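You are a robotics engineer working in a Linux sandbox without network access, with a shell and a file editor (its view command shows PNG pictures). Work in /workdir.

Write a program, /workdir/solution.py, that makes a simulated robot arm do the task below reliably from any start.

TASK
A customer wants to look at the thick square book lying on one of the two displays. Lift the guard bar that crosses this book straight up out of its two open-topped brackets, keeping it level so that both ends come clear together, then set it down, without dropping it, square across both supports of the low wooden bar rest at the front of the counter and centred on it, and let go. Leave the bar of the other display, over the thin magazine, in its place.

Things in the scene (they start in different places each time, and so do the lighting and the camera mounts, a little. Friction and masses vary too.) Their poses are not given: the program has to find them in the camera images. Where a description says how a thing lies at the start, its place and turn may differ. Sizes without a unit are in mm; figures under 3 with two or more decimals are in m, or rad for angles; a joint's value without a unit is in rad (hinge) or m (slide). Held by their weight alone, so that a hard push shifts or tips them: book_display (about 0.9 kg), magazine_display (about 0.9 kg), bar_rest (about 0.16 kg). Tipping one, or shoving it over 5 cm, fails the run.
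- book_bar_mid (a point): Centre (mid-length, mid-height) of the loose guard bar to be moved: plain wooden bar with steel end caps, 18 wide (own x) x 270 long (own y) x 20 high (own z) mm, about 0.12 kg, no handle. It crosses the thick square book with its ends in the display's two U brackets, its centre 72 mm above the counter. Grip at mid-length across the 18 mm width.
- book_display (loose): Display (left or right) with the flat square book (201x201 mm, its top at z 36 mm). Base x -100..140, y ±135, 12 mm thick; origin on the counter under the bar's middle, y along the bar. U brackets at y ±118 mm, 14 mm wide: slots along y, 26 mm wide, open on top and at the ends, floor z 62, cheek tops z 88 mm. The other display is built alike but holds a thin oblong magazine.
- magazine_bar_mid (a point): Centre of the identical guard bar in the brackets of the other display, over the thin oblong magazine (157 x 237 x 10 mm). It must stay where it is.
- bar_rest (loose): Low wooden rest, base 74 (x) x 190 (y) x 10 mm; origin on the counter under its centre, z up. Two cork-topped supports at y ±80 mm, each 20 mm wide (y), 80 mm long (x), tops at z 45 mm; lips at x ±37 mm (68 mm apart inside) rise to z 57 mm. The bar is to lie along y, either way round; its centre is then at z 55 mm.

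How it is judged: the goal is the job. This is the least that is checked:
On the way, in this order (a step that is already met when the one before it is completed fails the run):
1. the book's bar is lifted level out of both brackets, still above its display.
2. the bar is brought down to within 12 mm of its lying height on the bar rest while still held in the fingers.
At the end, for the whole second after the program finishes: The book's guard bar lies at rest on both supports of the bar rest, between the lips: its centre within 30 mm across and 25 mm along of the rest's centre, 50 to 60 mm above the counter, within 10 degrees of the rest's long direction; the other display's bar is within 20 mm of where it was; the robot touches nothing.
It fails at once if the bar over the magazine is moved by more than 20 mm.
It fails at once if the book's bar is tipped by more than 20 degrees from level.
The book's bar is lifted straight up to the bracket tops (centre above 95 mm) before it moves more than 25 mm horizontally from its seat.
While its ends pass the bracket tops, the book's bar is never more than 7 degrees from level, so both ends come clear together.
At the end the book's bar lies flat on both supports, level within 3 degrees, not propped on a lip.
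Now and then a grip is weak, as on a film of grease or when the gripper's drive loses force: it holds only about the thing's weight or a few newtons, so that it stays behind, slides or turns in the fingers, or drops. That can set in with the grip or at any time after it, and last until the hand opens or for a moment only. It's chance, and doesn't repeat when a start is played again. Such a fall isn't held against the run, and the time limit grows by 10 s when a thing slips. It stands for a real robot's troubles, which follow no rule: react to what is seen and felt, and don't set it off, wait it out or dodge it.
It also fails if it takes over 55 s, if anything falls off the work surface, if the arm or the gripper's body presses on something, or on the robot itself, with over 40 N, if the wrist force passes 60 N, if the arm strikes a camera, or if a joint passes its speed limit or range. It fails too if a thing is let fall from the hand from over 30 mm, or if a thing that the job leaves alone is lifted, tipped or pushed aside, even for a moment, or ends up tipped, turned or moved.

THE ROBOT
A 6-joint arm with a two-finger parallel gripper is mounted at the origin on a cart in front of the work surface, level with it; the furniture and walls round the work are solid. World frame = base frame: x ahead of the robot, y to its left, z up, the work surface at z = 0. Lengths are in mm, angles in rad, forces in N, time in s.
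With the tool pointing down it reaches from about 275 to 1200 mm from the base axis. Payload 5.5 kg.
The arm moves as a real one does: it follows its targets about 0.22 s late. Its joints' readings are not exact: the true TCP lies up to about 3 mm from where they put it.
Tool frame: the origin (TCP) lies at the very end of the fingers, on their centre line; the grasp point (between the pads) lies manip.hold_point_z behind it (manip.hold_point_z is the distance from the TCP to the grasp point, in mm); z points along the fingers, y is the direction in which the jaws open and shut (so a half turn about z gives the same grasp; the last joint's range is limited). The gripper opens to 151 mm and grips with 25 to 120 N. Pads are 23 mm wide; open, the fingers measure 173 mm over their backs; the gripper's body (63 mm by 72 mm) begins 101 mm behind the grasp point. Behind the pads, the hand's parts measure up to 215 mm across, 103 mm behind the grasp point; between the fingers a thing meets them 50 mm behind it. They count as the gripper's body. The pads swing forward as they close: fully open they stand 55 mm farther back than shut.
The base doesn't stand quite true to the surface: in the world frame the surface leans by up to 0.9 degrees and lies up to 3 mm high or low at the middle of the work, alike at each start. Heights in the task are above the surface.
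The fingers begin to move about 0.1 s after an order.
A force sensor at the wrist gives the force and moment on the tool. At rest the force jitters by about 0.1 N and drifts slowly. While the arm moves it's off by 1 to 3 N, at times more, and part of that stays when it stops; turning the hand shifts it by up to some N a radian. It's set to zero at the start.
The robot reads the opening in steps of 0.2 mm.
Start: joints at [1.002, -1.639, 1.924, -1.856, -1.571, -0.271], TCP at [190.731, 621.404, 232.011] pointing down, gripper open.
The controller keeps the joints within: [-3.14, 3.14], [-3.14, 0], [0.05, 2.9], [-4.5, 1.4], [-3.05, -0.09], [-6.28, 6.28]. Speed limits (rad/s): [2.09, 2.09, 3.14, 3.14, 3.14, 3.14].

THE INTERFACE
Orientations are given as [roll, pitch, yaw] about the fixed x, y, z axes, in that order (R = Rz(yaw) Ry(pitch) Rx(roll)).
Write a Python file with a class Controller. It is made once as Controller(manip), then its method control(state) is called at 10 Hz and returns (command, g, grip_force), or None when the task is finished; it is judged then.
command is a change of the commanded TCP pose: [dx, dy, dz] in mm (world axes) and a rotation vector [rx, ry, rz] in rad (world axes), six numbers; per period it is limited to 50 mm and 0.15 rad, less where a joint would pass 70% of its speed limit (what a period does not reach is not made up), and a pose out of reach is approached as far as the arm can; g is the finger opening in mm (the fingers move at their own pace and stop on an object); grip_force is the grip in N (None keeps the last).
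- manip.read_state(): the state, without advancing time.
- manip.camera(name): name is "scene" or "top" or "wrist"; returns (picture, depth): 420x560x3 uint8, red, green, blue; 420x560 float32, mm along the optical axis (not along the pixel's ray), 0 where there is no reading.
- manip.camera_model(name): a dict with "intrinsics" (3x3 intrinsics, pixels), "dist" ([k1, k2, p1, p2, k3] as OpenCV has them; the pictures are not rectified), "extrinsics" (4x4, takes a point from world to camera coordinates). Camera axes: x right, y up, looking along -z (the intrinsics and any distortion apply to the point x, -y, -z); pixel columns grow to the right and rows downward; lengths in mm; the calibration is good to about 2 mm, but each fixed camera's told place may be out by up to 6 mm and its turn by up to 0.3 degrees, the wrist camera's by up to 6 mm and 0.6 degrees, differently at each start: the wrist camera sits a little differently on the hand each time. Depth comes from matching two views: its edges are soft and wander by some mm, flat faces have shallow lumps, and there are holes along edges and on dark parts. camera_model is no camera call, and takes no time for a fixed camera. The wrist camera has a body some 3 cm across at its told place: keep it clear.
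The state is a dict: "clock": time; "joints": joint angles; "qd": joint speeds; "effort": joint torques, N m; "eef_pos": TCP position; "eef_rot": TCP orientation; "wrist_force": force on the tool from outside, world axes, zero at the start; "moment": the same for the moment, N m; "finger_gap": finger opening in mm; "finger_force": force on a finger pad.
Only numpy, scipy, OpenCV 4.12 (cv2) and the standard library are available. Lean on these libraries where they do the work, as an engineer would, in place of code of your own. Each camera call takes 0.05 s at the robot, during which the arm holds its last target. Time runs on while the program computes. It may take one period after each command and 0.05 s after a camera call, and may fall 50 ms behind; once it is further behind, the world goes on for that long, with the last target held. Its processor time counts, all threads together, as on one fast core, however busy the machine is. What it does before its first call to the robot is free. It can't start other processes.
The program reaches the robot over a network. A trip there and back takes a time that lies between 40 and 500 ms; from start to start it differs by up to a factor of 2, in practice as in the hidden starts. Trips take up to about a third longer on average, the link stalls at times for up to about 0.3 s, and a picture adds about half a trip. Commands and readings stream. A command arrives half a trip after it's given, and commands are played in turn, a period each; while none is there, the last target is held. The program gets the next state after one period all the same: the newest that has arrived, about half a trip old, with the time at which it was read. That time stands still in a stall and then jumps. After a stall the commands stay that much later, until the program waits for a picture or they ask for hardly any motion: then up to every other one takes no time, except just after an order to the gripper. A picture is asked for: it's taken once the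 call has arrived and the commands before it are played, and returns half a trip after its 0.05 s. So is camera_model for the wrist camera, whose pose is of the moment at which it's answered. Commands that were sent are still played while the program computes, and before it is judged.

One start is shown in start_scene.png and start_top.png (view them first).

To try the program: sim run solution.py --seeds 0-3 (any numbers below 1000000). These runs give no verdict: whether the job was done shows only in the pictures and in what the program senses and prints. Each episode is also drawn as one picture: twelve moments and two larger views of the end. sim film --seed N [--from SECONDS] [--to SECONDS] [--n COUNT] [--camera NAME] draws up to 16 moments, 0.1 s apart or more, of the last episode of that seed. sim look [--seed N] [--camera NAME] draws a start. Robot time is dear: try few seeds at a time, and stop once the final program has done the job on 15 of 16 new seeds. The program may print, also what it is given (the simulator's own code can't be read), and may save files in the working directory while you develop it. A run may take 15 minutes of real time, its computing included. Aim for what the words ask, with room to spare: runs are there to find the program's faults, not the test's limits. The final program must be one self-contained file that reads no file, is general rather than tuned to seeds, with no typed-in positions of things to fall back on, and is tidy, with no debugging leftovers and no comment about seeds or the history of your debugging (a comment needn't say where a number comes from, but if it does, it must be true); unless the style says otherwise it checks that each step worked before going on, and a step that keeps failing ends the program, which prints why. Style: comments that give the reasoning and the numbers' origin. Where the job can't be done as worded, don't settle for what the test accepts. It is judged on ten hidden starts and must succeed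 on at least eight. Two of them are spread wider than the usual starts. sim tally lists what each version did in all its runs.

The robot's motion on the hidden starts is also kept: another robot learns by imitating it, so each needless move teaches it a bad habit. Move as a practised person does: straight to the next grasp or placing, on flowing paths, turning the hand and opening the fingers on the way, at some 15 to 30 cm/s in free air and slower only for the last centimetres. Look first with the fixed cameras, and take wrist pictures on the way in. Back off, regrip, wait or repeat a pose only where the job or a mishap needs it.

View /workdir/start_scene.png

View /workdir/start_top.png

```bash
cd /workdir; ls -la; sim --help; sim run --help; sim look --help; sim film --help; nproc; python3 -V
```

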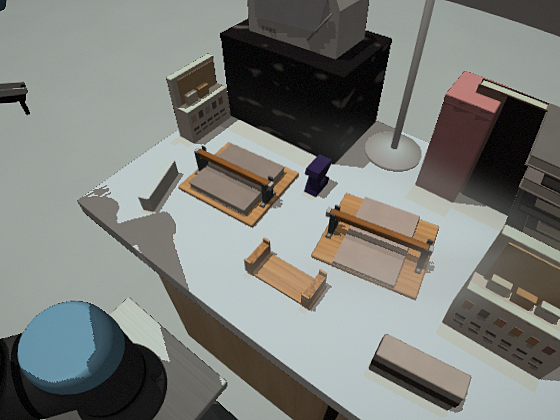

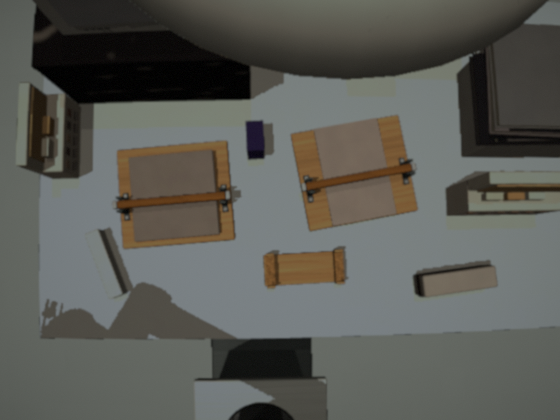

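```text
total 608
drwxr-xr-x  3 agent agent   4096 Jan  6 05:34 .
drwxr-xr-x 23 root  root    4096 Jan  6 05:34 ..
drwxr-xr-x  2 agent agent   4096 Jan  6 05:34 pics
-rw-r--r--  1 agent agent 365083 Jan  1  1970 start_scene.png
-rw-r--r--  1 agent agent 240000 Jan  1  1970 start_top.png
usage: sim [-h] {run,look,film,tally} ...

positional arguments:
  {run,look,film,tally}

options:
  -h, --help            show this help message and exit
usage: sim run [-h] [--seeds SEEDS] [--film] program

positional arguments:
  program

options:
  -h, --help     show this help message and exit
  --seeds SEEDS
  --film
usage: sim look [-h] [--seed SEED] [--camera CAMERA]

options:
  -h, --help       show this help message and exit
  --seed SEED
  --camera CAMERA
usage: sim film [-h] [--seed SEED] [--from START] [--to STOP] [--n N]
                [--camera CAMERA]

options:
  -h, --help       show this help message and exit
  --seed SEED
  --from START
  --to STOP
  --n N
  --camera CAMERA
4
Python 3.13.15
```

```bash
cd /workdir; mkdir -p data; cat > grab.py <<'E'
import numpy as np, pickle, os, time
class Controller:
    def __init__(s, m):
        s.m=m
    def control(s, st):
        m=s.m; d={'st':st,'hp':m.hold_point_z}
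        for n in ('scene','top','wrist'):
            t=m.read_state()['clock']
            d[n]=m.camera(n)+(m.camera_model(n),)
            print(n,t,m.read_state()['clock'])
        k=len(os.listdir('data'))
        pickle.dump(d,open('data/g%d_%d.pkl'%(k,time.time_ns()%100000),'wb'))
        if k==0: print(st,m.hold_point_z,[d[n][2] for n in ('scene','top','wrist')], dir(m))
        return None
E
time sim run grab.py --seeds 0-7; ls data pics; sim tally
```

```text
seed 0: ran (1.72 s)
  peaks (forces smoothed over 0.04 s; joint_speed as a share of its limit): {'wrist_N': 0.04, 'joint_speed': 0.0}
  printed:
    scene 0.0 0.1
    top 0.1 0.225
    wrist 0.225 0.4
seed 1: ran (1.72 s)
  peaks (forces smoothed over 0.04 s; joint_speed as a share of its limit): {'wrist_N': 0.04, 'joint_speed': 0.0}
  printed:
    scene 0.0 0.1
    top 0.1 0.225
    wrist 0.225 0.3917
    {'clock': 0.0, 'joints': array([ 1.00200153, -1.63869592,  1.92420143, -1.85630602, -1.5707984 ,
           -0.27099573]), 'qd': array([-0.00024669,  0.00016089, -0.00073552, -0.00011505,  0.00087097,
            0.00083688]), 'effort': array([-6.85064433e-02, -4.05092384e+01, -4.71231811e+01, -4.52371229e+00,
           -2.74057037e-02,  6.56649262e-03]), 'eef_pos': array([190.73096171, 621.40571692, 232.00808217]), 'eef_rot': array([ 3.14158953e+00, -3.47465913e-06,  1.27299726e+00]), 'wrist_force': array([0., 0., 0.]), 'moment': array([0.01098882, 0.00732546, 0.00414071]), 'finger_force': 0.0, 'finger_gap': 150.72} 18.0 [{'intrinsics': array([[387.59989595,   0.        , 278.63966791],
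           [  0.        , 387.59989595, 209.96322928],
           [  0.        ,   0.        ,   1.        ]]), 'dist': array([-0.11229816,  0.        ,  0.        ,  0.        ,  0.        ]), 'extrinsics': array([[ 5.96953526e-01, -8.02183808e-01, -1.21501303e-02,
            -3.36432093e+02],
           [ 6.17015081e-01,  4.49373278e-01,  6.46030996e-01,
            -3.74522439e+02],
           [-5.12775661e-01, -3.93147294e-01,  7.63214470e-01,
            -7.32224440e+02],
           [ 0.00000000e+00,  0.00000000e+00,  0.00000000e+00,
             1.00000000e+00]])}, {'intrinsics': array([[582.85486259,   0.        , 277.45098781],
           [  0.        , 582.85486259, 213.58368433],
           [  0.        ,   0.        ,   1.        ]]), 'dist': array([-0.18829299,  0.        ,  0.        ,  0.        ,  0.        ]), 'extrinsics': array([[-1.93100673e-02, -9.99809008e-01, -3.01136992e-03,
            -1.87637976e+01],
           [ 9.99480388e-01, -1.93812930e-02,  2.57549756e-02,
            -5.03641628e+02],
           [-2.58084208e-02, -2.51247487e-03,  9.99663750e-01,
            -1.37154529e+03],
           [ 0.00000000e+00,  0.00000000e+00,  0.00000000e+00,
             1.00000000e+00]])}, {'intrinsics': array([[293.16775656,   0.        , 276.5029647 ],
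           [  0.        , 293.16775656, 209.84679964],
           [  0.        ,   0.        ,   1.        ]]), 'dist': array([-0.00191309,  0.        ,  0.        ,  0.        ,  0.        ]), 'extrinsics': array([[ 9.55937889e-01, -2.93568956e-01, -1.43610897e-04,
             1.88680998e+01],
           [ 2.76199386e-01,  8.99543550e-01, -3.38430645e-01,
            -5.42445074e+02],
           [ 9.94819152e-02,  3.23479011e-01,  9.40991327e-01,
            -6.80157734e+02],
           [ 0.00000000e+00,  0.00000000e+00,  0.00000000e+00,
             1.00000000e+00]])}] ['Unreachable', '__class__', '__delattr__', '__dict__', '__dir__', '__doc__', '__eq__', '__format__', '__ge__', '__getattribute__', '__getstate__', '__gt__', '__hash__', '__init__', '__init_subclass__', '__le__', '__lt__', '__module__', '__ne__', '__new__', '__reduce__', '__reduce_ex__', '__repr__', '__setattr__', '__sizeof__', '__str__', '__subclasshook__', '__weakref__', 'camera', 'camera_model', 'hold_point_z', 'read_state']
seed 2: ran (1.7 s)
  peaks (forces smoothed over 0.04 s; joint_speed as a share of its limit): {'wrist_N': 0.04, 'joint_speed': 0.0}
  printed:
    scene 0.0 0.1
    top 0.1 0.2167
    wrist 0.2167 0.3833
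seed 3: ran (1.77 s)
  peaks (forces smoothed over 0.04 s; joint_speed as a share of its limit): {'wrist_N': 0.04, 'joint_speed': 0.0}
  printed:
    scene 0.0 0.1167
    top 0.1167 0.25
    wrist 0.25 0.45
seed 4: ran (1.69 s)
  peaks (forces smoothed over 0.04 s; joint_speed as a share of its limit): {'wrist_N': 0.04, 'joint_speed': 0.0}
  printed:
    scene 0.0 0.1
    top 0.1 0.2167
    wrist 0.2167 0.375
seed 5: ran (1.78 s)
  peaks (forces smoothed over 0.04 s; joint_speed as a share of its limit): {'wrist_N': 0.04, 'joint_speed': 0.0}
  printed:
    scene 0.0 0.1167
    top 0.1167 0.2583
    wrist 0.2583 0.4583
seed 6: ran (1.79 s)
  peaks (forces smoothed over 0.04 s; joint_speed as a share of its limit): {'wrist_N': 0.04, 'joint_speed': 0.0}
  printed:
    scene 0.0 0.1167
    top 0.1167 0.2583
    wrist 0.2583 0.4667
seed 7: ran (1.79 s)
  peaks (forces smoothed over 0.04 s; joint_speed as a share of its limit): {'wrist_N': 0.04, 'joint_speed': 0.0}
  printed:
    scene 0.0 0.1167
    top 0.1167 0.25
    wrist 0.25 0.4667
8 run
data:
g0_55205.pkl
g1_35930.pkl
g2_81424.pkl
g3_14664.pkl
g4_50662.pkl
g5_87120.pkl
g6_42496.pkl
g7_1399.pkl

pics:
version 1, grab.py: 8 runs, on seeds 0-7; peak wrist force 0 N, highest fall 0 mm, largest shift of a thing to be left alone 0 mm
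The program as it stands hasn't run.

real	0m11.442s
user	0m0.028s
sys	0m0.004s
```

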